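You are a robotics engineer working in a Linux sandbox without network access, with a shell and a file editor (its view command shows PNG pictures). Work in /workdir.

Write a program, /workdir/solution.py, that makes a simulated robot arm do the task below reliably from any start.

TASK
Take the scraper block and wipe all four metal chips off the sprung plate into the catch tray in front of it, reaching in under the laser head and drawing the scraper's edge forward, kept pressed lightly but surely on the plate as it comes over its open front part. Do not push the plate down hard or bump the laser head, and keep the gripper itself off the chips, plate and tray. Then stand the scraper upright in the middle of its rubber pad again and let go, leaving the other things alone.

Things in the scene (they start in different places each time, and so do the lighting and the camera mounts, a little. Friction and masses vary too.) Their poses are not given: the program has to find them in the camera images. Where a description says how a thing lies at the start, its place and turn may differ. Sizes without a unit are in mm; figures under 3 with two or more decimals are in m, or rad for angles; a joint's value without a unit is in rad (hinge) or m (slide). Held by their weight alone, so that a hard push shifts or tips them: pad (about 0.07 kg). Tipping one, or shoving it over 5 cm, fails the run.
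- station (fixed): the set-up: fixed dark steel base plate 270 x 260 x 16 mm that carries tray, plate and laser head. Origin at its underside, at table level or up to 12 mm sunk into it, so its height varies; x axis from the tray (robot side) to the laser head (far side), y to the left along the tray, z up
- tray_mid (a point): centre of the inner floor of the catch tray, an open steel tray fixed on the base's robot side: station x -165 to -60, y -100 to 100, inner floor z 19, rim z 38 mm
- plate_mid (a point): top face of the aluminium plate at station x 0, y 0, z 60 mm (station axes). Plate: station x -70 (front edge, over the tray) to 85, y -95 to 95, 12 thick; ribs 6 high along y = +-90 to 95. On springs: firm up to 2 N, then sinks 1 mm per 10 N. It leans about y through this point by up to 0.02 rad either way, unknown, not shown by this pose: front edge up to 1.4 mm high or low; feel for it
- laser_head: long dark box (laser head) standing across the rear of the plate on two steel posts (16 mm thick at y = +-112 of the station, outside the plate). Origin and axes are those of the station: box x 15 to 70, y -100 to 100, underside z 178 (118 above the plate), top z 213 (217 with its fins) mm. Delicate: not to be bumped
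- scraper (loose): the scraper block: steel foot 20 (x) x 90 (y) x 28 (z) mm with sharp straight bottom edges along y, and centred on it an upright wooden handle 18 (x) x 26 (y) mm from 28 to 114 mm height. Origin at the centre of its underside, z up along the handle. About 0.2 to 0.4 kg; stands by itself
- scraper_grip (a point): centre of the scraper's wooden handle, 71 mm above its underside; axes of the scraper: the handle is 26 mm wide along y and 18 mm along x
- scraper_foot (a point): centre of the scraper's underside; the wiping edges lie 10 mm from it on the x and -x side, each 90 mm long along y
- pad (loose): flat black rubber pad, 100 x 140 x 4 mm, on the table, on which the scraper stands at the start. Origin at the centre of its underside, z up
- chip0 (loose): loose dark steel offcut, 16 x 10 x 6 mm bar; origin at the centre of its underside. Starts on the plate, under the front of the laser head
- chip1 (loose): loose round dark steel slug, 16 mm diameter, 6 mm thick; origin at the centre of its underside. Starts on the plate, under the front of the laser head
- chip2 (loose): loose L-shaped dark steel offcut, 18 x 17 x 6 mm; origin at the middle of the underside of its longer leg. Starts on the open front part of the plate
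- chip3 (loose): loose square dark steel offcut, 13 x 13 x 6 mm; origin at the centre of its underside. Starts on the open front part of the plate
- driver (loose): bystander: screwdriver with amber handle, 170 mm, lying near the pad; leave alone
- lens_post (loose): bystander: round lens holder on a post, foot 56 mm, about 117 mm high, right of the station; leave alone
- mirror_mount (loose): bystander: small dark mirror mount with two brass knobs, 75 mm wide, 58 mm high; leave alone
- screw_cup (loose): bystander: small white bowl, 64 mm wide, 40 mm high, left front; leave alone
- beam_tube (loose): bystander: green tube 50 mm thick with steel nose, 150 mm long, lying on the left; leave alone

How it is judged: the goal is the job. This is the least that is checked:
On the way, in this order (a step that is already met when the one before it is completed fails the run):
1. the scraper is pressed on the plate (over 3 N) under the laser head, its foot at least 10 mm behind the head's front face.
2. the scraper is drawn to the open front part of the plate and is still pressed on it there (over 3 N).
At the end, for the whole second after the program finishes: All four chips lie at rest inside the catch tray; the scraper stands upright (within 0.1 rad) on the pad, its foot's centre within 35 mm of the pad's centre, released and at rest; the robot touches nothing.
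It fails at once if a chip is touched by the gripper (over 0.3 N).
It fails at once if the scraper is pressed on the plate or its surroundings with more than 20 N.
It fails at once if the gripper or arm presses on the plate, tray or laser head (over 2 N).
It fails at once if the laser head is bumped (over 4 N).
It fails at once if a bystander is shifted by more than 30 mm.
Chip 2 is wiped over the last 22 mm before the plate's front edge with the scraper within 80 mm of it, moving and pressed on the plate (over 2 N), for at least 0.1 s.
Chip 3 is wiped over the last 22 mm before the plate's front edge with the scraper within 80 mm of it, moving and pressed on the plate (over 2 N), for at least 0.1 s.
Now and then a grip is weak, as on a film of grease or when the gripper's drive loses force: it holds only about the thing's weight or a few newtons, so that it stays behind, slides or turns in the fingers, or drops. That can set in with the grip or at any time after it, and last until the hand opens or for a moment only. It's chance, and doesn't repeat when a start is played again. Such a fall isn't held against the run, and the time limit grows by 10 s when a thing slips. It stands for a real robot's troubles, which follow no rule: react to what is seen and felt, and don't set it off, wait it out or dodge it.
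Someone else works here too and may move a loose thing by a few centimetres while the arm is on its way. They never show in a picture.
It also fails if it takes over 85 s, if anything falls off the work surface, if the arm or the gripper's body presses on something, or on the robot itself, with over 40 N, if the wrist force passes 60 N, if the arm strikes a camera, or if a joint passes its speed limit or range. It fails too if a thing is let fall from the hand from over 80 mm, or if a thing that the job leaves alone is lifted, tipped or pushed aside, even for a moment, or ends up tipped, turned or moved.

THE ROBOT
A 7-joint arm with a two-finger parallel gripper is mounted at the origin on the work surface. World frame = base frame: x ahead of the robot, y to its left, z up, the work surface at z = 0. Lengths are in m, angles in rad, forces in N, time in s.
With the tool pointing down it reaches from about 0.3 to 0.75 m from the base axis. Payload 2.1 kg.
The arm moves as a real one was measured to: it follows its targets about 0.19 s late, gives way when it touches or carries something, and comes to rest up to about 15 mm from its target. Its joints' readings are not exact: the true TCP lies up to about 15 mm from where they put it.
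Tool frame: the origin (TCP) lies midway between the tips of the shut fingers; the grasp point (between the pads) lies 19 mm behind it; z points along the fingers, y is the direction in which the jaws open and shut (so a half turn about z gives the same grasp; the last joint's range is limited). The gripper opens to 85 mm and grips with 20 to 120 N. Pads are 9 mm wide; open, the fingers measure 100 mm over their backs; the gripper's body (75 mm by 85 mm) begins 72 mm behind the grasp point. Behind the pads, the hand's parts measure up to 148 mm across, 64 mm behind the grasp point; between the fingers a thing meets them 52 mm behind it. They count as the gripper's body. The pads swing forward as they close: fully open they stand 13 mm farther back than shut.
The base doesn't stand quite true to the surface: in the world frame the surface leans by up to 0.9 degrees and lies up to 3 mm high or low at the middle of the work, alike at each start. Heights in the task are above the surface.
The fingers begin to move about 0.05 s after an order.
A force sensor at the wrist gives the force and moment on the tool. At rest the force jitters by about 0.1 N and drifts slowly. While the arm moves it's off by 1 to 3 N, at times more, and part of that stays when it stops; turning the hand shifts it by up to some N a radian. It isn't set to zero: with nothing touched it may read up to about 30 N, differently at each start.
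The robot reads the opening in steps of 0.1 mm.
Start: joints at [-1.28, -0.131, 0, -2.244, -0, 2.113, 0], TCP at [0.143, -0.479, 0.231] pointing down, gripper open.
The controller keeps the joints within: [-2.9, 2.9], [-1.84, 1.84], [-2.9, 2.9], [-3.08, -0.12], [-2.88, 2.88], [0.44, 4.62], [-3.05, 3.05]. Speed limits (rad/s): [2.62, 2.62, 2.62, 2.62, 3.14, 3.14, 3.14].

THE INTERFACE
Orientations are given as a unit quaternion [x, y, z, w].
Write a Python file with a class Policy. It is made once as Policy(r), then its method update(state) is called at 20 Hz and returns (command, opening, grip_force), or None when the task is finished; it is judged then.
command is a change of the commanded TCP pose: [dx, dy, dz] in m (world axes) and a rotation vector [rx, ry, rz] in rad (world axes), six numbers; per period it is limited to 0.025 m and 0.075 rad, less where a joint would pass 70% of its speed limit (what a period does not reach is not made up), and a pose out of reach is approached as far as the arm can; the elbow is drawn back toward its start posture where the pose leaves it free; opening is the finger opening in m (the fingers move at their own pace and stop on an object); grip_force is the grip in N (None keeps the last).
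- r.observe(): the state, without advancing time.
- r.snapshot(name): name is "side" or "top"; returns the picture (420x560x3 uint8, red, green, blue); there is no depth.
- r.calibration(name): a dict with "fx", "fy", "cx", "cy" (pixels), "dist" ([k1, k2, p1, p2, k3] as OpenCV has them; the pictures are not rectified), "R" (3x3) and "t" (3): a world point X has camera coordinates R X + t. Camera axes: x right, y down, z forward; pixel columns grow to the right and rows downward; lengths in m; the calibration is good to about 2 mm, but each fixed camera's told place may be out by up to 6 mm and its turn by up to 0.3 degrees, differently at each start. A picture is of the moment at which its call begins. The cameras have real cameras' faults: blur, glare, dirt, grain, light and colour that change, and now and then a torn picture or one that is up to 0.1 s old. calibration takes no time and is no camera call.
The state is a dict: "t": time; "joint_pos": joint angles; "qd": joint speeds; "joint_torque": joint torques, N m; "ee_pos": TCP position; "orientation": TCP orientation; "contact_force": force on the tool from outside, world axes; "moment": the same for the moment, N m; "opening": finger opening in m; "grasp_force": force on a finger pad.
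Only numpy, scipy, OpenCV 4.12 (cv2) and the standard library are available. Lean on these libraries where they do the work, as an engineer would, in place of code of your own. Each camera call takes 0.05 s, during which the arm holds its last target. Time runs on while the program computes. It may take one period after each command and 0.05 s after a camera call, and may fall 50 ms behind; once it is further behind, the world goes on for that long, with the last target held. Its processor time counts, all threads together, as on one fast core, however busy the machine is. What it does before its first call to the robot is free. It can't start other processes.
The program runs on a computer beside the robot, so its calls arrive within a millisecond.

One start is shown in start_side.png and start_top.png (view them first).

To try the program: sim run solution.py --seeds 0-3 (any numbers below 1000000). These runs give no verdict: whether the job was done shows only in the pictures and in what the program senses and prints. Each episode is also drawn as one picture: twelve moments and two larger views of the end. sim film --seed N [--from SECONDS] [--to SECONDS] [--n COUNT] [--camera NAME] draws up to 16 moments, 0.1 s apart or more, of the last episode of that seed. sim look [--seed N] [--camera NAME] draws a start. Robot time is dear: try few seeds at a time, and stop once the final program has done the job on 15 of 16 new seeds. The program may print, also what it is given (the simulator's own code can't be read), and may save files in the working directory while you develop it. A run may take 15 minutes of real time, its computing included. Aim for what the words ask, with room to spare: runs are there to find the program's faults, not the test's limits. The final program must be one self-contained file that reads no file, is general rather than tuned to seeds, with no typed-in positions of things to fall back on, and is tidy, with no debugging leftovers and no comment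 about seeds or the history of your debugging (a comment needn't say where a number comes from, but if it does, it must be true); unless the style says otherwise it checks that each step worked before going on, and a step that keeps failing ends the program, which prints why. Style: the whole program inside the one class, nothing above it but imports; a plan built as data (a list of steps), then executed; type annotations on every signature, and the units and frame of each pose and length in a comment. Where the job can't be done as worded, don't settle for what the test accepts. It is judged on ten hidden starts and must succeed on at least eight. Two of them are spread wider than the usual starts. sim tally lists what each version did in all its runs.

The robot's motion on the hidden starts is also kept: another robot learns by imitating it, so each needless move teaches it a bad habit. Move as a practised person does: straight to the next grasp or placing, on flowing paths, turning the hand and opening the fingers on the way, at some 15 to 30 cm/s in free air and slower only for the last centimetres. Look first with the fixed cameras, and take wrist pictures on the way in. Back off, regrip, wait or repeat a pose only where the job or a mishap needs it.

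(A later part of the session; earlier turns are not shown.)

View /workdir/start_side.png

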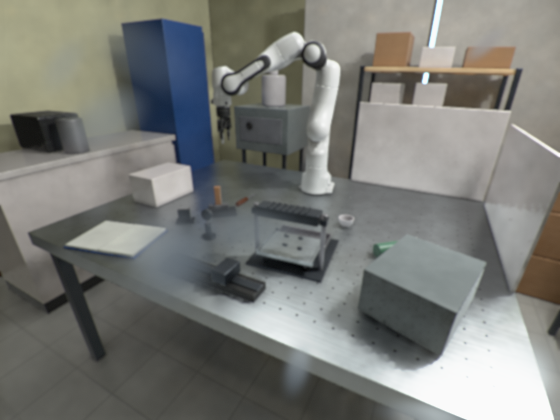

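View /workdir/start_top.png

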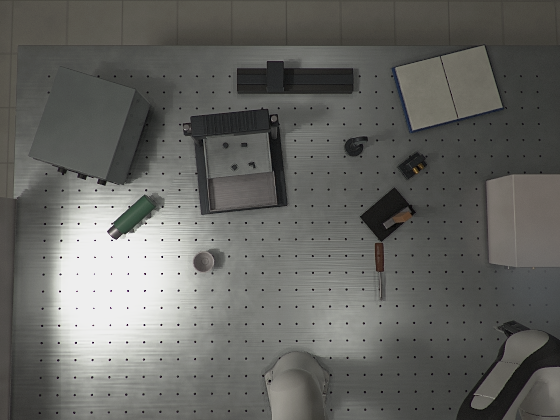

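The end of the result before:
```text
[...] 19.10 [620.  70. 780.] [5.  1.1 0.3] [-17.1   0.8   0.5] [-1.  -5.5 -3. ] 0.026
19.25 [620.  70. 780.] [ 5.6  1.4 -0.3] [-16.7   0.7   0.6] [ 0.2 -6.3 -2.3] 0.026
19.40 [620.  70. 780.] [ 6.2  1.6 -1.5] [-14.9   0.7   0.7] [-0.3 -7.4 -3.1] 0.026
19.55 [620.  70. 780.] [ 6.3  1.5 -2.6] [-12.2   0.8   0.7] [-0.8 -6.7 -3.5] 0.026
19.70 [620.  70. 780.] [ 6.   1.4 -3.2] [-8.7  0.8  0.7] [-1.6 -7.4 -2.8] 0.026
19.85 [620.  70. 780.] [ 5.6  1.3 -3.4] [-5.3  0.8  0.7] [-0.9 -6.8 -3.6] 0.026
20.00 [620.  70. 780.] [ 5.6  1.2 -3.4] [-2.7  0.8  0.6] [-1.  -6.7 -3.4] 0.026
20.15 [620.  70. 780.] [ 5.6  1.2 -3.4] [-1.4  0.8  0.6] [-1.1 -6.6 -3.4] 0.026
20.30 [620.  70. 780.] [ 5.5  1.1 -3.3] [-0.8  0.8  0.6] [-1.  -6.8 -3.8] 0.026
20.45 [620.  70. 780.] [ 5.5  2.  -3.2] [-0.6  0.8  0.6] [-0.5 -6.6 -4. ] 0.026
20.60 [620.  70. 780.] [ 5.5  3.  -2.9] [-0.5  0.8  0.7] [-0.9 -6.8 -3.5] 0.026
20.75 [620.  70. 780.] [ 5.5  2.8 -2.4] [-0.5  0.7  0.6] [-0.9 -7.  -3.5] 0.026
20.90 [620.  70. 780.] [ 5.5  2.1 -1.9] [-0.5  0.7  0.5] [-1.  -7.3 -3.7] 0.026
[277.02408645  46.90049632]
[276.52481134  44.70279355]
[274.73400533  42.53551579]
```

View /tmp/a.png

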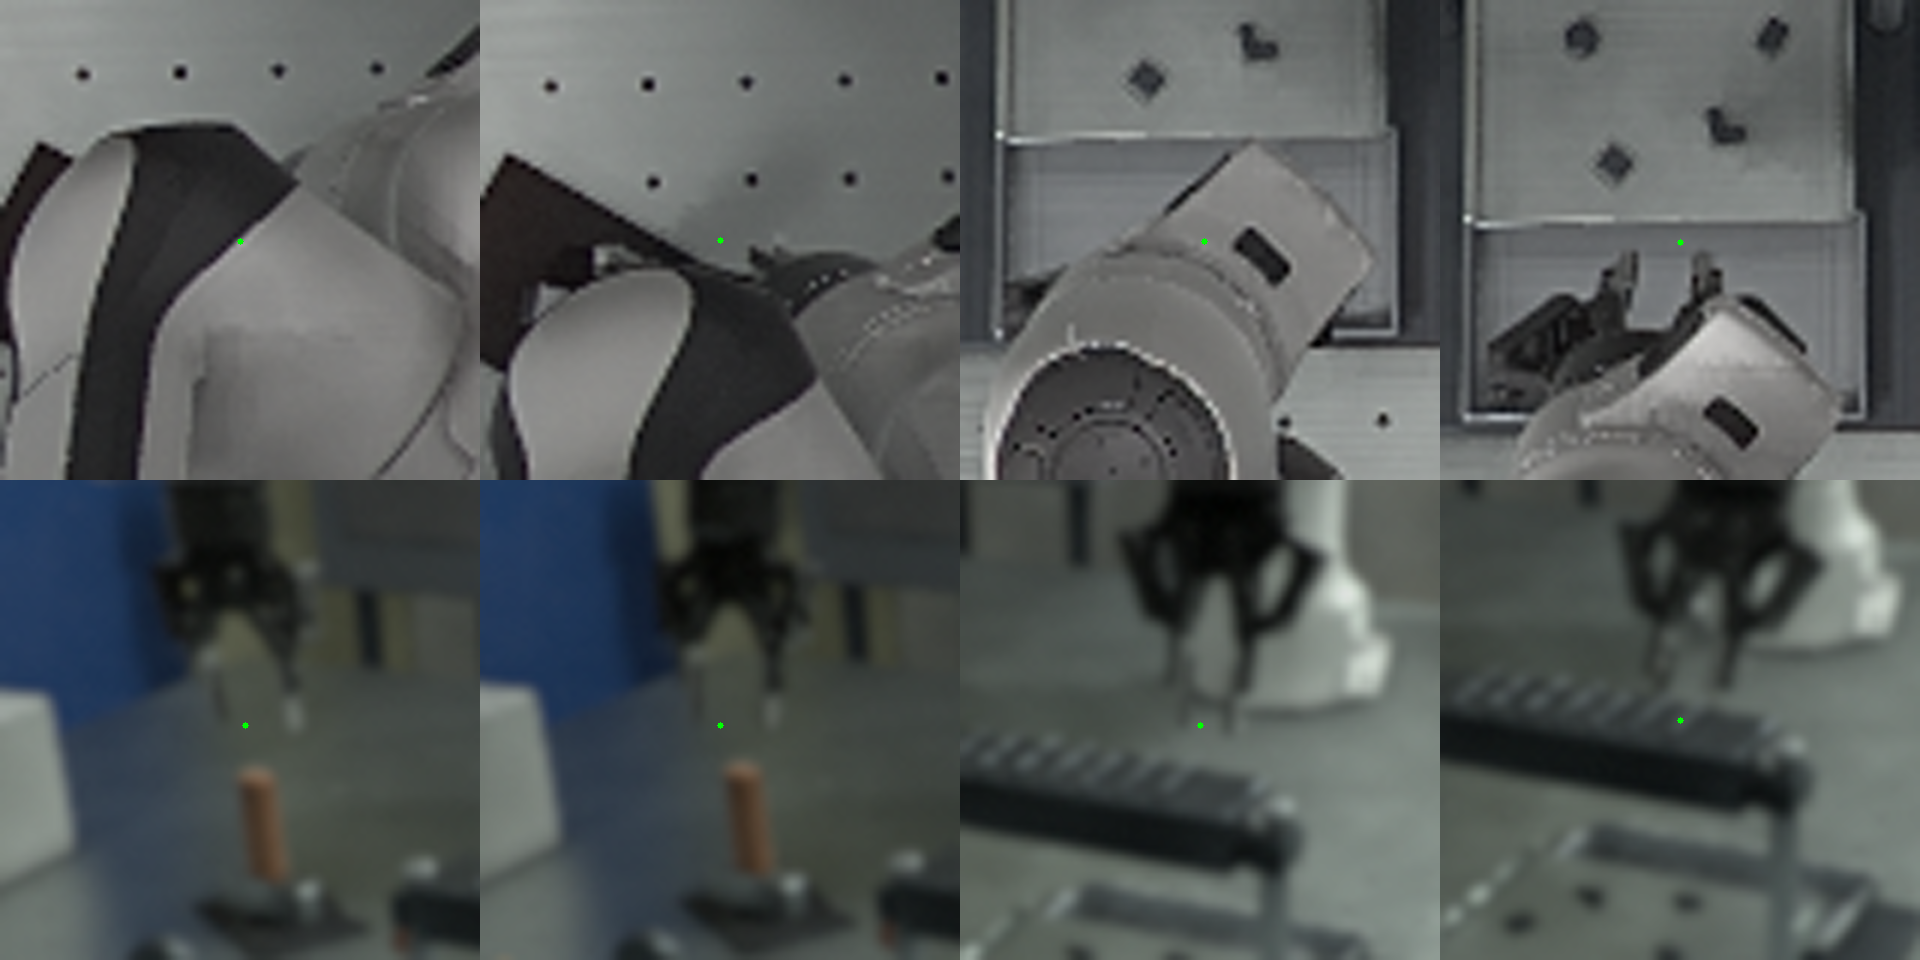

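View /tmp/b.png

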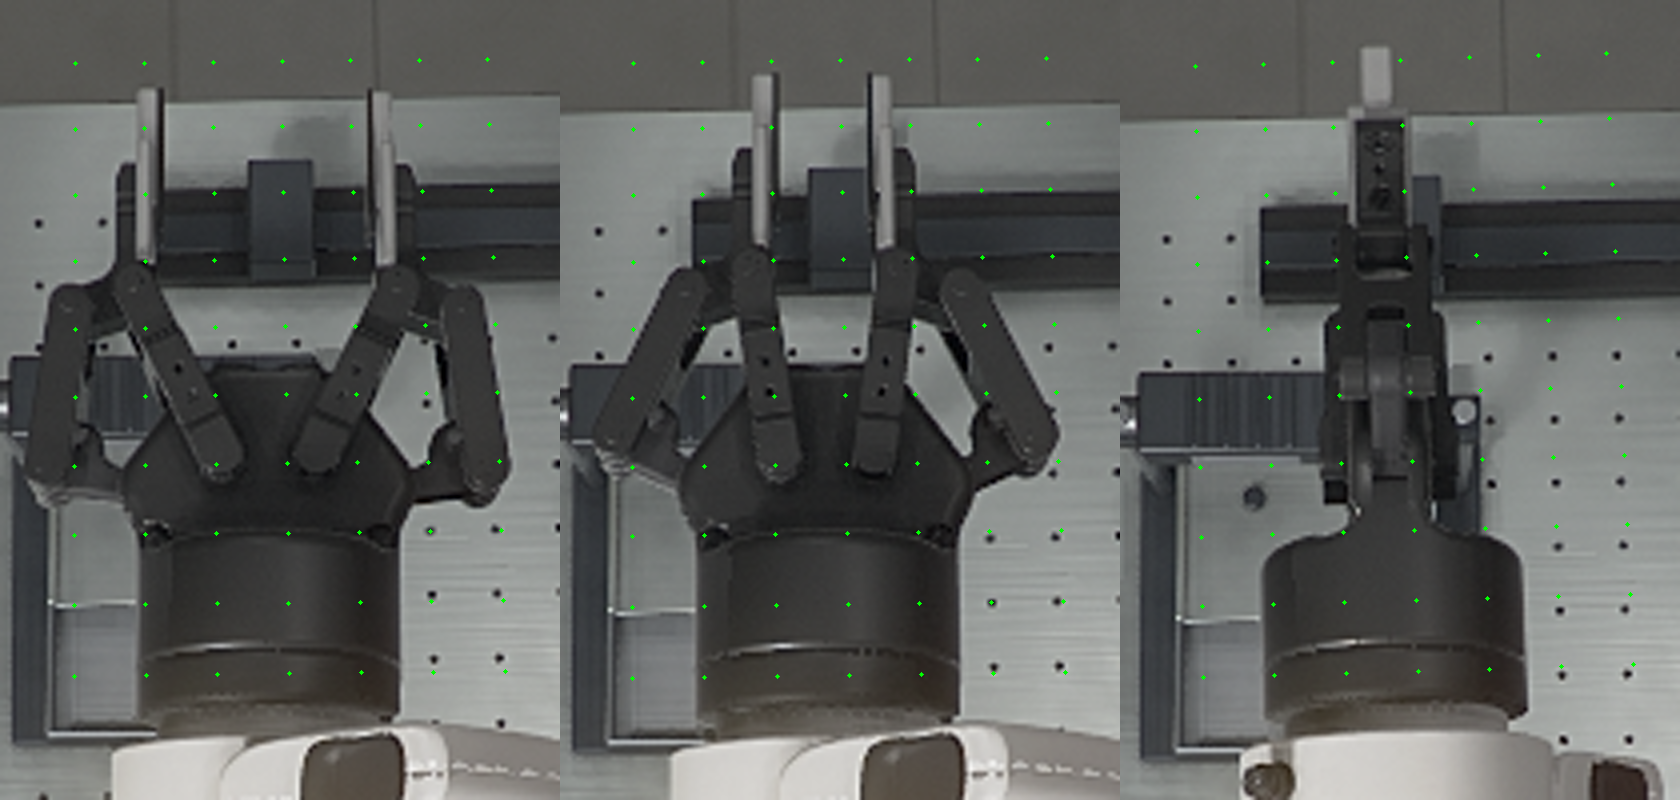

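```bash
cd /workdir/dev; cat > v2.py <<'E'
import numpy as np, cv2, pickle, itertools, time
from scipy.spatial.transform import Rotation
cv2.setNumThreads(1)
class V:
    STATION=[((-170,100,-130,130,0,16),'base'),((-165,-60,-100,100,16,38),'rim'),((-162,-60,-97,97,38,38),'tray'),((-70,85,-95,95,48,60),'plate'),((15,70,-100,100,178,213),'head')]
    PAD=[((-50,50,-70,70,0,4),'pad')]
    SCRAPER=[((-10,10,-45,45,0,28),'foot'),((-9,9,-13,13,28,114),'handle')]
    STATION_EDGES=[((-165,130),(10,130),10),((10,-130),(-165,-130),10),((70,100),(70,-100),207),((15,-85),(15,85),172),((20,100),(70,100),207),((70,-100),(20,-100),207),((-160,-98),(0,-98),45),((0,98),(-160,98),45)]
    PAD_EDGES=[((-50,70),(50,70),2),((50,70),(50,-70),2),((50,-70),(-50,-70),2),((-50,-70),(-50,70),2)]
    FACES=np.array([[0,1,3,2],[4,5,7,6],[0,1,5,4],[2,3,7,6],[0,2,6,4],[1,3,7,5]])
    def __init__(s,cal):
        s.cal=cal; s.eye={n:-c['R'].T@c['t'] for n,c in cal.items()}
    @staticmethod
    def pose(p,rv=(0,0,0)):
        T=np.eye(4);T[:3,:3]=cv2.Rodrigues(np.array(rv,float))[0];T[:3,3]=p;return T
    def project(s,n,X):
        c=s.cal[n];Y=X@c['R'].T+c['t']; u=Y[...,:2]/Y[...,2:]
        k=c['dist']; r2=(u*u).sum(-1,keepdims=True)
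        return u*(1+k[0]*r2+k[1]*r2*r2)*[c['fx'],c['fy']]+[c['cx'],c['cy']]
    def rectify(s,n,img,T,xs,ys):
        X=np.stack(np.meshgrid(xs,ys,indexing='ij'),-1)@T[:3,:2].T+T[:3,3]
        return cv2.remap(img,s.project(n,X).astype('f4'),None,cv2.INTER_LINEAR,borderMode=cv2.BORDER_REPLICATE)
    def search(s,img,edges,yaws):
        cell=.005;xs=np.arange(.05,.95,cell);ys=np.arange(-.65,.65,cell)
        g=cv2.GaussianBlur(np.log(img.mean(2)+8),(0,0),1.2)
        maps={z:s.rectify('top',g,s.pose((0,0,z/1e3)),xs,ys) for z in {e[2] for e in edges}}
        m=45;best=(-1,)
        for yaw in yaws:
            R=s.pose((0,0,0),(0,0,yaw))[:2,:2];tot=0
            for a,b,z in edges:
                P=np.linspace(a,b,9)[1:-1]@R.T/1e3/cell;d=(P[-1]-P[0]);n=np.array([-d[1],d[0]])/np.hypot(*d)*1.6
                M=maps[z];H,W=M.shape
                r=sum(sg*M[m+i:H-m+i,m+j:W-m+j] for sg in(1,-1) for i,j in np.rint(P+sg*n).astype(int))
                tot=tot+np.sqrt(np.clip(r/7,0,1))
            i,j=np.unravel_index(tot.argmax(),tot.shape)
            best=max(best,(tot[i,j]/len(edges),xs[i+m],ys[j+m],yaw))
        return best
    def solids(s,model,T):
        return [(np.array(list(itertools.product(b[0:2],b[2:4],b[4:6])))/1e3@T[:3,:3].T+T[:3,3],l) for b,l in model]
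    def render(s,n,solids,roi,labels):
        x0,y0,x1,y1=roi;S=4
        can=np.zeros(((y1-y0)*S,(x1-x0)*S),'u1')
        C=np.array([c for c,_ in solids]);U=np.rint(((s.project(n,C)-(x0,y0)+.5)*S-.5)*16).astype('i4')
        mid=C[:,s.FACES].mean(2);front=((mid-C.mean(1)[:,None])*(s.eye[n]-mid)).sum(-1)>=0
        for k,(c,l) in enumerate(solids):
            for f in np.flatnonzero(front[k]):
                cv2.fillConvexPoly(can,U[k,s.FACES[f]],labels.setdefault((l,f if l in('foot','handle','head') else 0),len(labels)+1),8,4)
        return np.stack([cv2.resize(cv2.compare(can,k,cv2.CMP_EQ),(x1-x0,y1-y0),interpolation=cv2.INTER_AREA) for k in range(1,len(labels)+1)],-1).astype('f4')/255
    def fit(s,pics,scene,x,spread,blurs=(2,1,.6),its=2,margin=7,focus=None):
        x=np.array(x,float);x0=x.copy();spread=np.array(spread,float)
        step=np.minimum(spread*.5,np.where(np.arange(len(x))<3,.001,.02))
        rois={}
        for n in pics:
            U=s.project(n,np.array([c for c,l in scene(x) if focus is None or l in focus])).reshape(-1,2)
            rois[n]=(*np.maximum(U.min(0)-margin,0).astype(int),*np.minimum(U.max(0)+margin,(560,420)).astype(int))
        def feat(a,b):
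            a=cv2.GaussianBlur(a,(0,0),b).reshape(*a.shape[:2],-1)
            return np.concatenate([(a[1:,1:]-a[:-1,:-1]).reshape(-1,a.shape[2]),(a[1:,:-1]-a[:-1,1:]).reshape(-1,a.shape[2])])
        for b in blurs:
            Y={n:feat(pics[n][r[1]:r[3],r[0]:r[2]],b) for n,r in rois.items()}
            W={n:np.ones((len(Y[n]),1),'f4') for n in pics}
            def res(x):
                so=scene(x);out={}
                for n in pics:
                    A=feat(s.render(n,so,rois[n],{}),np.hypot(b,.5 if n=='top' else 1.2));Aw=A*W[n]
                    out[n]=Y[n]-A@np.linalg.solve(Aw.T@A+1e-3*np.eye(A.shape[1],dtype='f4'),Aw.T@Y[n])
                return out
            for it in range(its):
                r=res(x)
                for n in pics:
                    e=(r[n]**2).sum(1,keepdims=True);sc=4*e.mean();W[n]=1/(1+e/sc);
                sc={n:np.sqrt(W[n]/(W[n]*r[n]**2).mean())/(8*max(b,1)) for n in pics}
                flat=lambda r:np.concatenate([(r[n]*sc[n]).ravel() for n in pics])
                r=res(x);r0=flat(r)
                J=np.stack([(flat(res(x+d))-r0)/d.sum() for d in np.diag(step*(-1)**it)],1)
                H=J.T@J+np.diag(spread**-2)
                x=x-np.linalg.solve(H,J.T@r0+(x-x0)/spread**2)
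        r=res(x)
        return x,{n:1-(r[n]**2).sum()/(Y[n]**2).sum() for n in pics},np.sqrt(np.diag(np.linalg.inv(H)))
def overlay(v,n,img,solids,c,half,sc):
    o=np.clip(np.round(v.project(n,c)).astype(int)-half,0,[560-2*half,420-2*half])
    a=img[o[1]:o[1]+2*half,o[0]:o[0]+2*half,::-1];a=np.clip(a/np.percentile(a,98),0,1)**.7*255
    b=cv2.resize(a.astype('u1'),None,fx=sc,fy=sc,interpolation=cv2.INTER_CUBIC)
    for C,l in solids:
        U=np.rint((v.project(n,C)-o+.5)*sc-.5).astype('i4')
        cv2.polylines(b,[cv2.convexHull(U)],True,(0,255,0),1)
    return b
def mosaic(T,w,f):
    T=T+[T[0]*0]*(-len(T)%w);cv2.imwrite(f,np.vstack([np.hstack(T[i:i+w]) for i in range(0,len(T),w)]))
if __name__=='__main__':
  A=[];B=[];S=[]
  for i in range(24):
    d=pickle.load(open(f'../data/s{i}.pkl','rb'));v=V(d['cal']);top=np.median(d['top'],0).astype('f4');side=np.median(d['side'],0).astype('f4')
    t=time.process_time()
    a=v.search(top,v.STATION_EDGES,np.arange(-.6,.61,.06));b=v.search(top,v.PAD_EDGES,np.arange(-1.5,1.6,.13));t1=time.process_time()
    sc=lambda x:v.solids(v.STATION,v.pose(x[:3],(0,0,x[3])))
    x,q,e=v.fit({'top':top},sc,[a[1],a[2],-.006,a[3]],[.02,.02,.001,.1],blurs=(1.5,.7));t2=time.process_time()
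    xs,qs,es=v.fit({'side':side},lambda y:sc([*y,x[3]]),x[:3],[.008,.008,.008],blurs=(2,1));t3=time.process_time()
    print(i,np.round(a,3),np.round(b,3),x.round(4),round(q['top'],2),((xs-x[:3])*1e3).round(1),round(qs['side'],2),(es*1e3).round(1),np.round([t1-t,t2-t1,t3-t2],2))
    A.append(overlay(v,'top',top,sc(x),x[:3],70,2));S.append(overlay(v,'side',side,sc([*xs,x[3]]),x[:3]+[0,0,.1],70,2))
  mosaic(A,6,'/tmp/a.png');mosaic(S,6,'/tmp/b.png')
E
OMP_NUM_THREADS=1 python3 v2.py
```

View /tmp/a.png

View /tmp/b.png

```text
0 [ 0.75   0.595  0.125 -0.18 ] [ 1.     0.46  -0.305  0.32 ] [ 0.5944  0.1281 -0.009  -0.1455] 0.46 [-4.3 -3.1  2.7] 0.42 [0.9 0.5 0.6] [0.13 0.14 0.11]
1 [ 0.718  0.66   0.15  -0.   ] [ 0.987  0.385 -0.3   -0.59 ] [ 0.6556  0.1496 -0.0052 -0.0098] 0.33 [-0.9 -6.5  5.6] 0.37 [1.1 0.5 0.6] [0.12 0.12 0.11]
2 [ 0.802  0.585  0.08  -0.12 ] [ 1.     0.435 -0.185 -0.07 ] [ 0.584   0.0845 -0.0073 -0.1141] 0.32 [-4.1 -1.   0.6] 0.46 [1.  0.6 0.6] [0.12 0.14 0.13]
3 [ 0.725  0.66   0.115 -0.18 ] [ 1.     0.48  -0.245  0.19 ] [ 0.6597  0.1185 -0.0067 -0.1493] 0.35 [-10.2  -0.9  -3.5] 0.39 [0.3 0.3 0.3] [0.12 0.13 0.12]
4 [ 0.795  0.625  0.175 -0.12 ] [ 1.     0.52  -0.165 -0.07 ] [ 0.6242  0.1752 -0.0072 -0.1205] 0.44 [-0.2 -4.5  9.7] 0.34 [1.  0.6 0.6] [0.08 0.13 0.11]
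5 [ 0.787  0.615  0.17  -0.   ] [ 0.975  0.535 -0.16   0.06 ] [ 0.6149  0.1737 -0.0076  0.0084] 0.45 [-9.5 -8.   3.4] 0.48 [0.4 0.5 0.4] [0.07 0.08 0.1 ]
6 [ 0.866  0.59   0.07  -0.   ] [ 1.     0.415 -0.315 -0.07 ] [ 0.587   0.0727 -0.0072  0.0036] 0.44 [-3.6  1.3  1.8] 0.45 [0.9 0.8 0.6] [0.12 0.11 0.1 ]
7 [ 0.798  0.585  0.23  -0.06 ] [ 1.     0.4   -0.315  0.32 ] [ 0.5832  0.2344 -0.0076 -0.0531] 0.47 [ 0.7 -2.9  8.8] 0.54 [0.6 0.4 0.4] [0.13 0.15 0.11]
8 [0.9   0.625 0.115 0.18 ] [ 0.994  0.43  -0.245 -0.46 ] [ 0.6254  0.1163 -0.0076  0.1645] 0.48 [-4.5 -4.1  8.4] 0.4 [1.3 0.8 0.7] [0.11 0.14 0.08]
9 [0.804 0.645 0.09  0.18 ] [ 1.     0.415 -0.17   0.06 ] [ 0.6441  0.0893 -0.0077  0.1634] 0.4 [ 1.3 -3.   5.6] 0.45 [0.8 0.6 0.5] [0.11 0.16 0.09]
10 [0.778 0.655 0.24  0.18 ] [ 1.     0.555 -0.295  0.06 ] [ 0.6507  0.2434 -0.0069  0.1828] 0.39 [-3.1  2.7  9.5] 0.55 [0.9 0.4 0.5] [0.12 0.17 0.06]
11 [ 0.631  0.525 -0.025  0.18 ] [ 0.747  0.43  -0.36  -0.07 ] [ 0.5253 -0.0265 -0.0092  0.1911] 0.44 [ -6.6 -16.4  -0.3] 0.42 [1.4 0.8 0.8] [0.07 0.11 0.05]
12 [ 0.845  0.595  0.115 -0.06 ] [ 1.     0.435 -0.185  0.06 ] [ 0.5953  0.1156 -0.009  -0.0806] 0.42 [-3.8 -4.3  5.3] 0.38 [0.3 0.7 0.4] [0.08 0.08 0.07]
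13 [0.751 0.67  0.075 0.06 ] [ 1.     0.455 -0.265  0.32 ] [ 0.6684  0.076  -0.007   0.0621] 0.4 [-6.9 -3.5 10.4] 0.42 [0.9 0.8 0.7] [0.13 0.15 0.12]
14 [ 0.744  0.665 -0.015  0.18 ] [ 0.892  0.54  -0.32   0.45 ] [ 0.6643 -0.0128 -0.0048  0.1941] 0.36 [-1.8 -8.3  3. ] 0.37 [1.  0.8 0.8] [0.12 0.15 0.06]
15 [ 0.823  0.645  0.11  -0.12 ] [ 0.959  0.545 -0.28   0.19 ] [ 0.645   0.1091 -0.0072 -0.1303] 0.42 [-5.6 -2.4  3.4] 0.33 [0.9 0.5 0.7] [0.07 0.09 0.08]
16 [ 0.838  0.65  -0.02  -0.   ] [ 0.976  0.505 -0.355  0.19 ] [ 0.6497 -0.0176 -0.0068 -0.0145] 0.46 [-6.4 -7.6 -2.9] 0.33 [1.3 1.  0.7] [0.08 0.09 0.06]
17 [ 0.836  0.675  0.035 -0.   ] [ 0.739  0.365 -0.31  -0.33 ] [ 0.6755  0.0381 -0.0075  0.0616] 0.47 [ -4.1 -10.7   4.7] 0.46 [0.9 0.7 0.6] [0.08 0.08 0.07]
18 [ 0.77   0.625  0.08  -0.12 ] [ 1.     0.44  -0.145  0.58 ] [ 0.6211  0.0826 -0.0066 -0.118 ] 0.38 [-0.7 -2.8  4.6] 0.36 [1.  0.6 0.7] [0.07 0.09 0.07]
19 [0.84  0.665 0.14  0.12 ] [ 0.965  0.5   -0.18  -0.2  ] [ 0.6671  0.1412 -0.0091  0.1374] 0.48 [-11.8 -11.6  -3.4] 0.41 [1.  0.5 0.7] [0.07 0.08 0.08]
20 [ 0.763  0.56   0.035 -0.   ] [ 1.     0.405 -0.31   0.06 ] [ 0.5596  0.0369 -0.0071  0.0544] 0.46 [-10.3  -9.   -4.6] 0.52 [1.1 0.8 0.6] [0.12 0.1  0.09]
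21 [ 0.737  0.66   0.155 -0.12 ] [ 1.     0.43  -0.115 -0.59 ] [ 0.6593  0.1573 -0.0038 -0.117 ] 0.37 [-3.4 -3.9  6.7] 0.33 [0.3 0.5 0.2] [0.11 0.13 0.12]
22 [0.768 0.675 0.145 0.12 ] [ 0.881  0.4   -0.205 -0.07 ] [ 0.6742  0.145  -0.0081  0.1077] 0.38 [-0.8 -1.6  7.6] 0.41 [0.7 0.5 0.4] [0.11 0.13 0.11]
23 [ 0.687  0.685  0.045 -0.12 ] [ 0.782  0.54  -0.315 -0.2  ] [ 0.6862  0.0453 -0.0082 -0.1118] 0.35 [-4.1 -2.7  5.2] 0.32 [1.1 0.8 0.8] [0.11 0.13 0.12]
```

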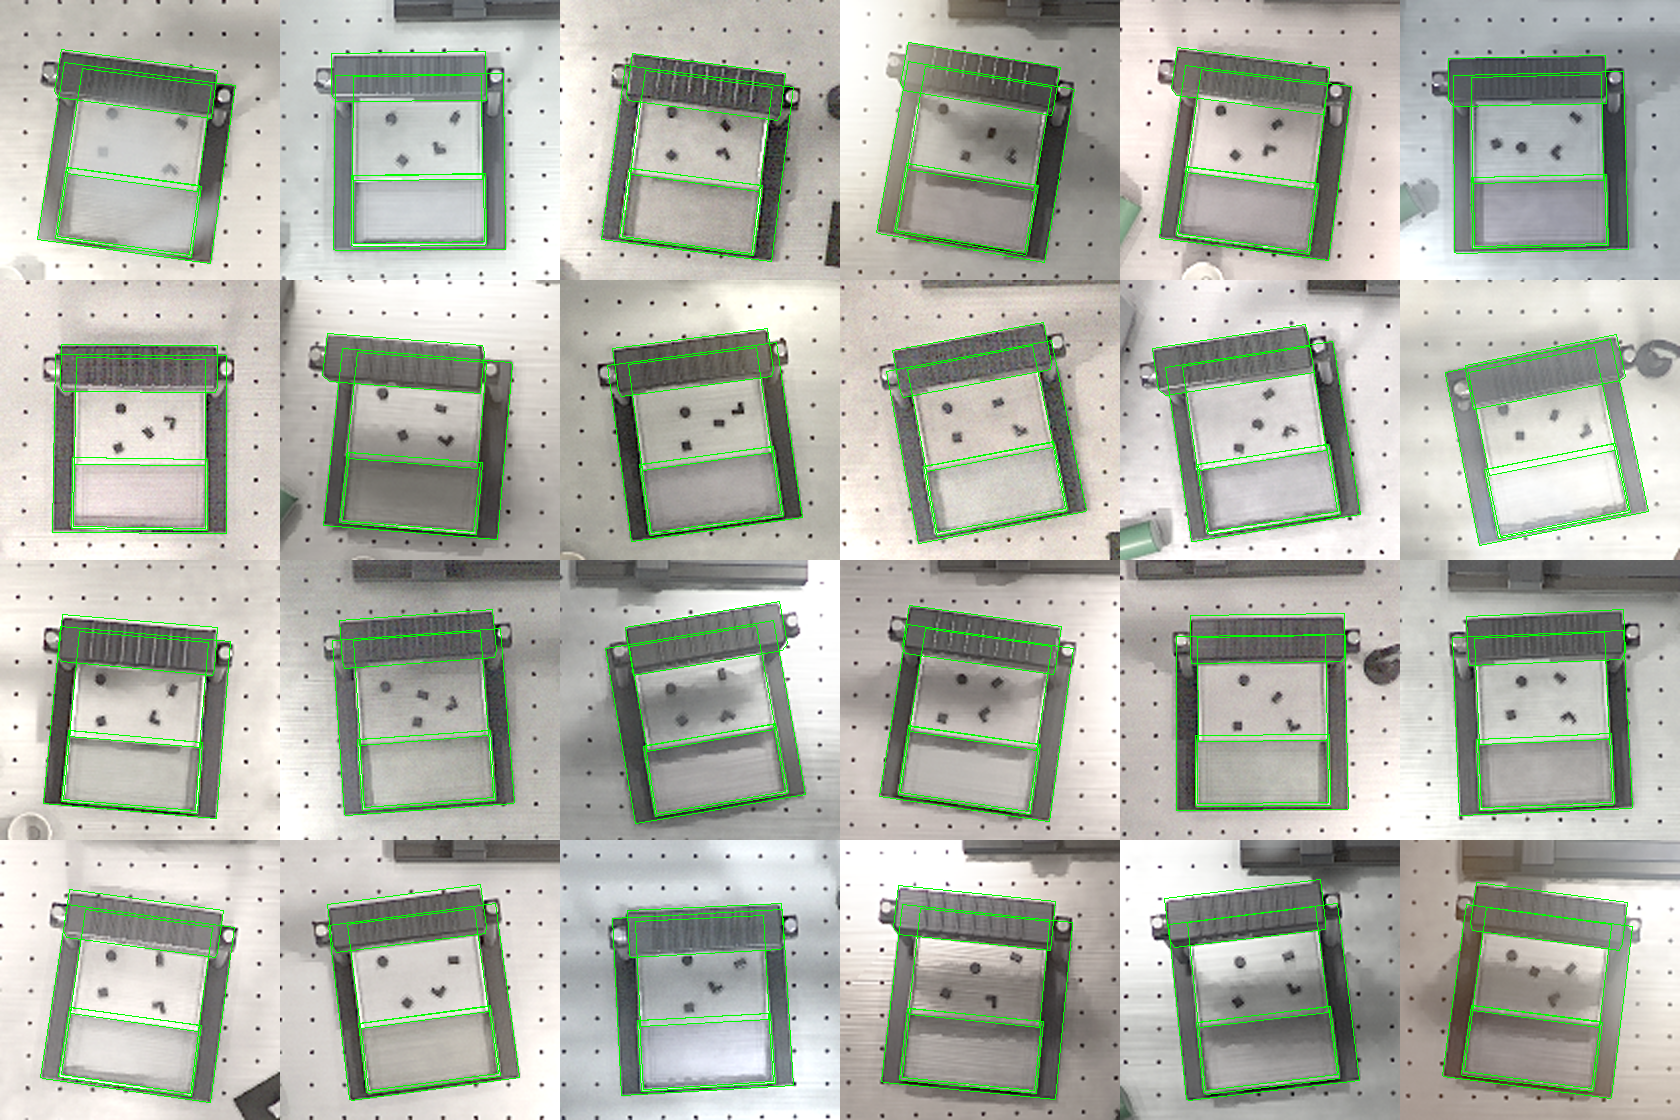

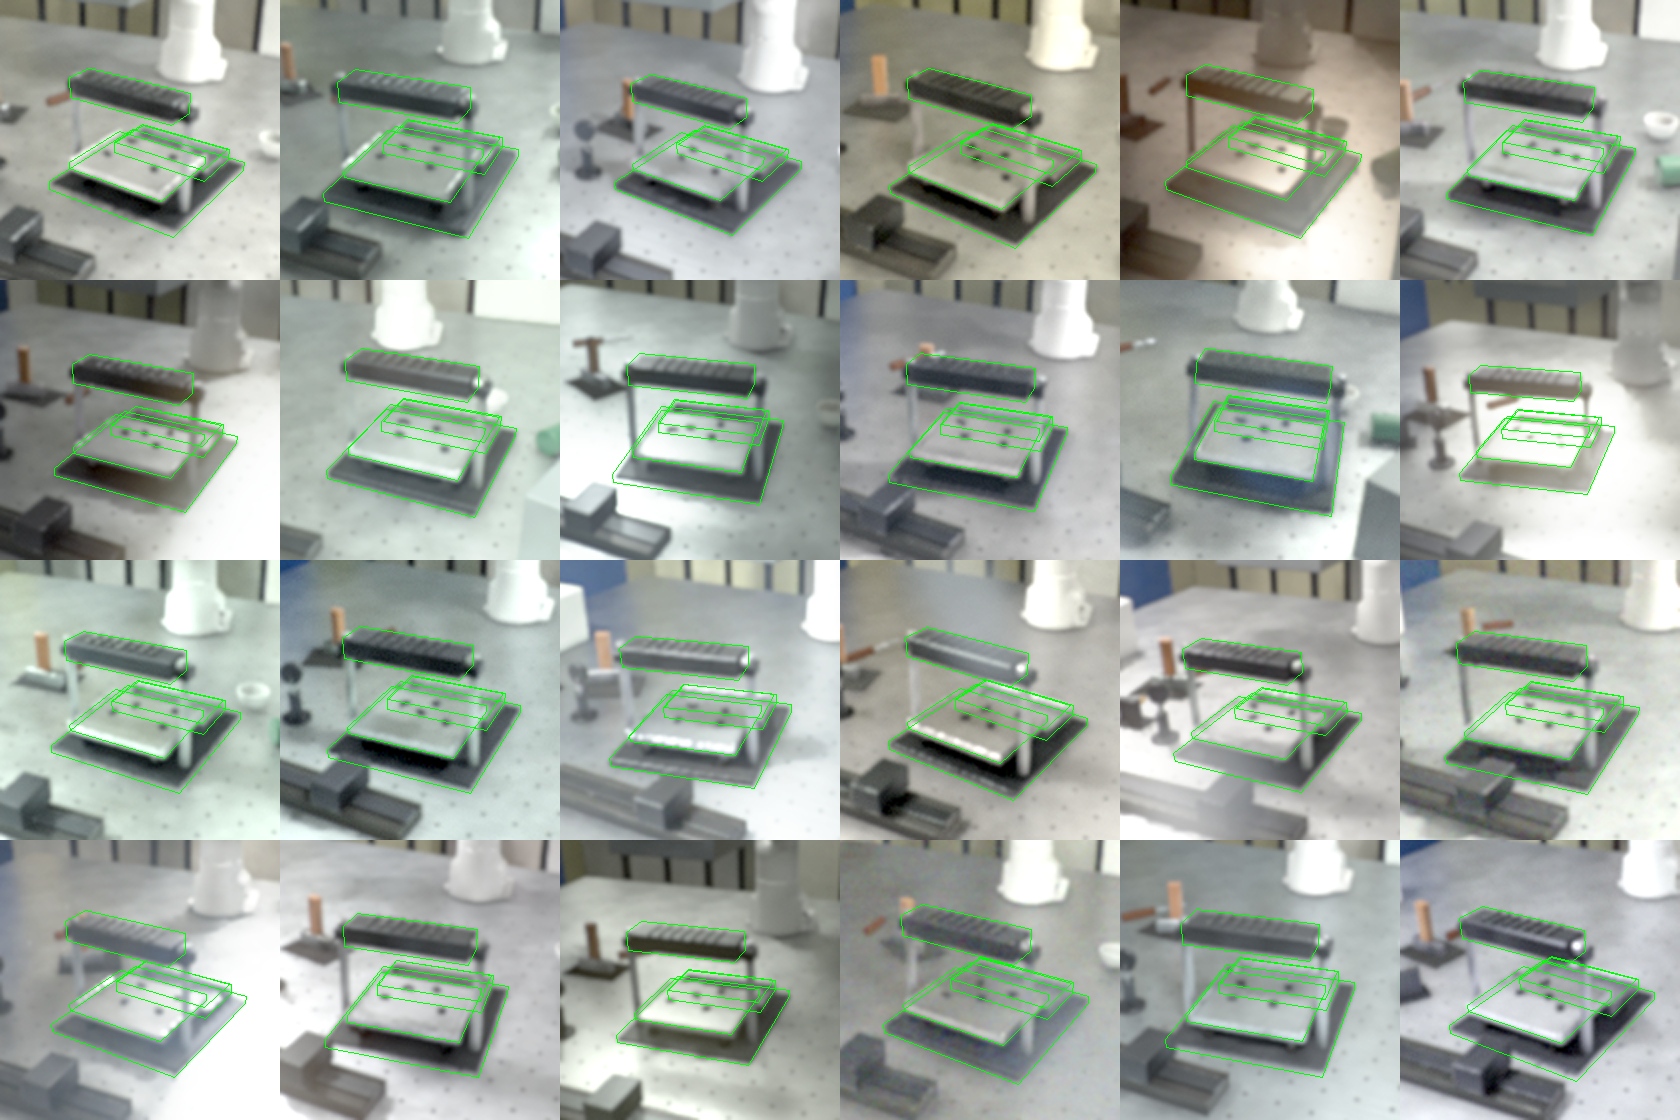

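```bash
cd /workdir/dev; sed -i "s/((-170,100,-130,130,0,16),'base')/((-170,100,-130,130,7,16),'base')/; s/((15,70,-100,100,178,213),'head')/((15,70,-100,100,178,214),'head')/" v2.py
cat > t3.py <<'E'
from v2 import *
A=[];B=[];C=[]
for i in range(24):
    d=pickle.load(open(f'../data/s{i}.pkl','rb'));v=V(d['cal']);top=np.median(d['top'],0).astype('f4');side=np.median(d['side'],0).astype('f4')
    b=v.search(top,v.PAD_EDGES,np.arange(-1.5,1.6,.13));t=time.process_time()
    xp,q,e=v.fit({'top':top},lambda x:v.solids(v.PAD,v.pose(x[:3],(0,0,x[3]))),[b[1],b[2],0,b[3]],[.02,.02,.0005,.2],blurs=(1.5,.7))
    pad=v.solids(v.PAD,v.pose(xp[:3],(0,0,xp[3])))
    # wood map
    xs=np.arange(-.08,.081,.002)
    L=np.log(cv2.GaussianBlur(top,(0,0),1)+15);red=L[...,0]-L[...,2]
    red2=cv2.GaussianBlur(top[...,0]-top[...,1]*np.median(top[...,0])/np.median(top[...,1]),(0,0),1.5)
    m=sum(v.rectify('top',red2,v.pose([*xp[:2],z],(0,0,xp[3])),xs,xs) for z in(.04,.06,.08,.1,.118))
    m[abs(xs)>.055]=-1e9;m[:,abs(xs)>.06]=-1e9
    k=np.unravel_index(m.argmax(),m.shape);p=(v.pose(xp[:3],(0,0,xp[3]))@[xs[k[0]],xs[k[1]],.004,1])[:3]
    sc=lambda x:pad+v.solids(v.SCRAPER,v.pose(x[:3],(0,0,x[3])))
    rs=[v.fit({'top':top},sc,[*p,y],[.02,.02,.0005,.5],blurs=(1.5,),its=3,focus=('foot','handle','pad')) for y in np.arange(-1.2,1.6,.4)]
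    x=max(rs,key=lambda r:r[1]['top'])[0]
    x,q,e=v.fit({'top':top},sc,x,[.02,.02,.0005,.5],blurs=(1,.6),its=3,focus=('foot','handle'))
    print(i,xp.round(3),x.round(3),((x[:2]-p[:2])*1e3).round(),round(q['top'],2),(e*1e3).round(1),round(time.process_time()-t,2),[(round(r[0][3],2),round(float(r[1]['top']),3)) for r in rs].__repr__().replace('np.float64',''))
    A.append(overlay(v,'top',top,sc(x),x[:3]+[0,0,.03],30,5))
    B.append(overlay(v,'top',top,[],x[:3]+[0,0,.03],30,5))
mosaic(A,6,'/tmp/a.png');mosaic(B,6,'/tmp/b.png')
E
OMP_NUM_THREADS=1 python3 t3.py
```

View /tmp/a.png

```text
0 [ 0.461 -0.305 -0.001  0.237] [ 0.464 -0.303  0.003 -0.235] [-3. -4.] 0.8 [0.2 0.3 0.4 5.9] 0.33 [((-1.01), 0.816), ((-0.75), 0.824), ((-0.25), 0.952), ((-0.18), 0.942), ((0.29), 0.823), ((0.57), 0.814), ((1.37), 0.818)]
1 [ 0.385 -0.3   -0.    -0.547] [ 0.377 -0.313  0.004 -0.174] [1. 8.] 0.84 [0.2 0.3 0.5 4.5] 0.31 [((-1.25), 0.774), ((-0.77), 0.782), ((-0.19), 0.889), ((-0.07), 0.875), ((0.24), 0.794), ((0.84), 0.775), ((1.24), 0.779)]
2 [ 0.435 -0.182 -0.    -0.131] [ 0.43  -0.176  0.004 -0.278] [-1.  1.] 0.73 [0.2 0.4 0.5 6.4] 0.19 [((-1.36), 0.717), ((-0.64), 0.754), ((-0.28), 0.896), ((-0.17), 0.863), ((0.18), 0.739), ((0.88), 0.729), ((1.22), 0.723)]
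3 [ 0.48  -0.244 -0.001  0.128] [ 0.466 -0.247  0.003  0.486] [-1.  7.] 0.88 [0.2 0.3 0.2 5.5] 0.19 [((-1.12), 0.802), ((-0.83), 0.798), ((-0.33), 0.787), ((-0.02), 0.805), ((0.49), 0.941), ((0.56), 0.918), ((1.16), 0.819)]
4 [ 0.522 -0.167 -0.001 -0.127] [ 0.525 -0.166  0.003  0.524] [-3.  5.] 0.81 [0.3 0.3 0.4 6.9] 0.19 [((-1.05), 0.835), ((-0.88), 0.839), ((-0.12), 0.85), ((0.1), 0.861), ((0.53), 0.934), ((0.73), 0.892), ((1.07), 0.847)]
5 [ 0.537 -0.161 -0.001  0.098] [ 0.535 -0.159  0.004  0.255] [-3.  4.] 0.72 [0.2 0.3 0.3 5.8] 0.19 [((-1.21), 0.816), ((-0.84), 0.81), ((-0.24), 0.835), ((0.2), 0.939), ((0.28), 0.942), ((0.73), 0.825), ((1.17), 0.822)]
6 [ 0.415 -0.313 -0.    -0.036] [ 0.421 -0.325  0.004  0.197] [1. 8.] 0.83 [0.2 0.3 0.3 4.9] 0.19 [((-1.2), 0.797), ((-0.83), 0.804), ((-0.3), 0.82), ((0.12), 0.926), ((0.19), 0.937), ((0.7), 0.822), ((1.07), 0.798)]
7 [ 0.401 -0.314 -0.001  0.306] [ 0.408 -0.312  0.003  0.208] [1. 8.] 0.88 [0.2 0.3 0.4 5.5] 0.23 [((-1.37), 0.776), ((-1.01), 0.764), ((-0.29), 0.78), ((0.08), 0.835), ((0.22), 0.881), ((0.69), 0.794), ((1.22), 0.77)]
8 [ 0.428 -0.241 -0.    -0.44 ] [ 0.42  -0.255  0.004 -0.379] [-1.  5.] 0.75 [0.3 0.4 0.4 6.3] 0.23 [((-0.88), 0.799), ((-0.64), 0.811), ((-0.38), 0.876), ((-0.06), 0.79), ((0.34), 0.779), ((0.87), 0.783), ((1.17), 0.787)]
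9 [ 0.417 -0.171 -0.     0.034] [ 0.429 -0.163  0.003  0.081] [0. 3.] 0.7 [0.3 0.4 0.4 5.4] 0.28 [((-1.15), 0.775), ((-0.62), 0.803), ((-0.24), 0.833), ((0.07), 0.929), ((0.26), 0.874), ((0.68), 0.809), ((1.03), 0.802)]
10 [ 0.557 -0.293 -0.    -0.036] [ 0.555 -0.299  0.004 -0.203] [0. 5.] 0.83 [0.2 0.2 0.3 5.7] 0.17 [((-1.18), 0.811), ((-0.69), 0.829), ((-0.21), 0.94), ((-0.21), 0.94), ((0.42), 0.798), ((0.94), 0.802), ((1.3), 0.81)]
11 [ 0.428 -0.358 -0.    -0.084] [ 0.418 -0.371  0.004 -0.09 ] [-1.  6.] 0.81 [0.2 0.3 0.4 4.4] 0.18 [((-1.12), 0.703), ((-0.64), 0.742), ((-0.17), 0.875), ((-0.04), 0.905), ((0.3), 0.735), ((0.81), 0.706), ((1.31), 0.705)]
12 [ 0.439 -0.182 -0.     0.01 ] [ 0.455 -0.179  0.003 -0.114] [1. 7.] 0.8 [0.3 0.4 0.4 6.6] 0.19 [((-1.12), 0.805), ((-0.66), 0.847), ((-0.22), 0.874), ((-0.11), 0.905), ((0.32), 0.837), ((0.68), 0.831), ((1.16), 0.804)]
13 [ 0.453 -0.267 -0.     0.346] [ 0.445 -0.261  0.004 -0.225] [0. 7.] 0.84 [0.2 0.3 0.4 6.1] 0.22 [((-1.16), 0.804), ((-0.72), 0.827), ((-0.23), 0.937), ((-0.06), 0.896), ((0.23), 0.825), ((0.76), 0.81), ((1.12), 0.808)]
14 [ 0.541 -0.322  0.     0.49 ] [ 0.527 -0.35   0.004  0.511] [3. 4.] 0.62 [0.3 0.6 0.4 7.7] 0.31 [((-1.09), 0.525), ((-0.77), 0.54), ((-0.41), 0.544), ((0.11), 0.609), ((0.52), 0.705), ((0.73), 0.644), ((1.12), 0.606)]
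15 [ 0.547 -0.281 -0.     0.231] [ 0.542 -0.294  0.004 -0.028] [-2. 10.] 0.74 [0.2 0.4 0.4 6.5] 0.31 [((-1.14), 0.715), ((-0.62), 0.731), ((-0.23), 0.769), ((-0.03), 0.826), ((0.44), 0.724), ((0.83), 0.719), ((1.18), 0.713)]
16 [ 0.505 -0.352 -0.     0.132] [ 0.492 -0.354  0.004  0.167] [-1. -0.] 0.75 [0.4 0.3 0.4 8.8] 0.31 [((-0.96), 0.783), ((-0.74), 0.786), ((-0.27), 0.801), ((0.15), 0.861), ((0.26), 0.858), ((0.72), 0.794), ((1.23), 0.784)]
17 [ 0.366 -0.312 -0.    -0.323] [ 0.384 -0.311  0.004 -0.07 ] [1. 9.] 0.79 [0.3 0.4 0.4 7.8] 0.34 [((-1.3), 0.723), ((-0.72), 0.752), ((-0.3), 0.774), ((-0.06), 0.797), ((0.29), 0.766), ((0.65), 0.731), ((1.15), 0.693)]
18 [ 0.437 -0.146 -0.001  0.557] [ 0.448 -0.154  0.003  0.603] [-0.  5.] 0.79 [0.2 0.3 0.4 5.3] 0.38 [((-1.38), 0.723), ((-0.77), 0.722), ((-0.41), 0.727), ((-0.01), 0.734), ((0.6), 0.907), ((0.61), 0.908), ((0.97), 0.743)]
19 [ 0.498 -0.181 -0.    -0.184] [ 0.484 -0.189  0.003 -0.219] [-1.  6.] 0.75 [0.3 0.5 0.4 8.9] 0.27 [((-0.85), 0.802), ((-0.8), 0.828), ((-0.24), 0.861), ((-0.23), 0.862), ((0.38), 0.796), ((0.65), 0.785), ((1.25), 0.782)]
20 [ 0.406 -0.31  -0.     0.021] [ 0.41  -0.311  0.004 -0.061] [-0.  7.] 0.85 [0.2 0.3 0.3 4.8] 0.27 [((-1.19), 0.765), ((-0.72), 0.767), ((-0.25), 0.821), ((-0.04), 0.883), ((0.28), 0.786), ((0.67), 0.766), ((1.29), 0.766)]
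21 [ 0.431 -0.115 -0.    -0.536] [ 0.443 -0.116  0.004 -0.462] [-1.  6.] 0.87 [0.2 0.2 0.2 5.3] 0.36 [((-1.21), 0.719), ((-0.51), 0.9), ((-0.45), 0.918), ((-0.02), 0.719), ((0.31), 0.72), ((0.78), 0.703), ((1.14), 0.694)]
22 [ 0.4   -0.204 -0.    -0.083] [ 0.403 -0.192  0.004  0.452] [0. 7.] 0.81 [0.2 0.4 0.3 6.8] 0.31 [((-1.32), 0.701), ((-0.73), 0.688), ((-0.42), 0.692), ((-0.04), 0.694), ((0.45), 0.834), ((0.59), 0.776), ((1.22), 0.713)]
23 [ 0.539 -0.316  0.    -0.216] [ 0.543 -0.318  0.004 -0.268] [-1.  9.] 0.87 [0.2 0.3 0.4 7.8] 0.29 [((-1.12), 0.735), ((-0.68), 0.739), ((-0.26), 0.822), ((-0.25), 0.826), ((0.45), 0.734), ((0.66), 0.732), ((1.14), 0.735)]
```

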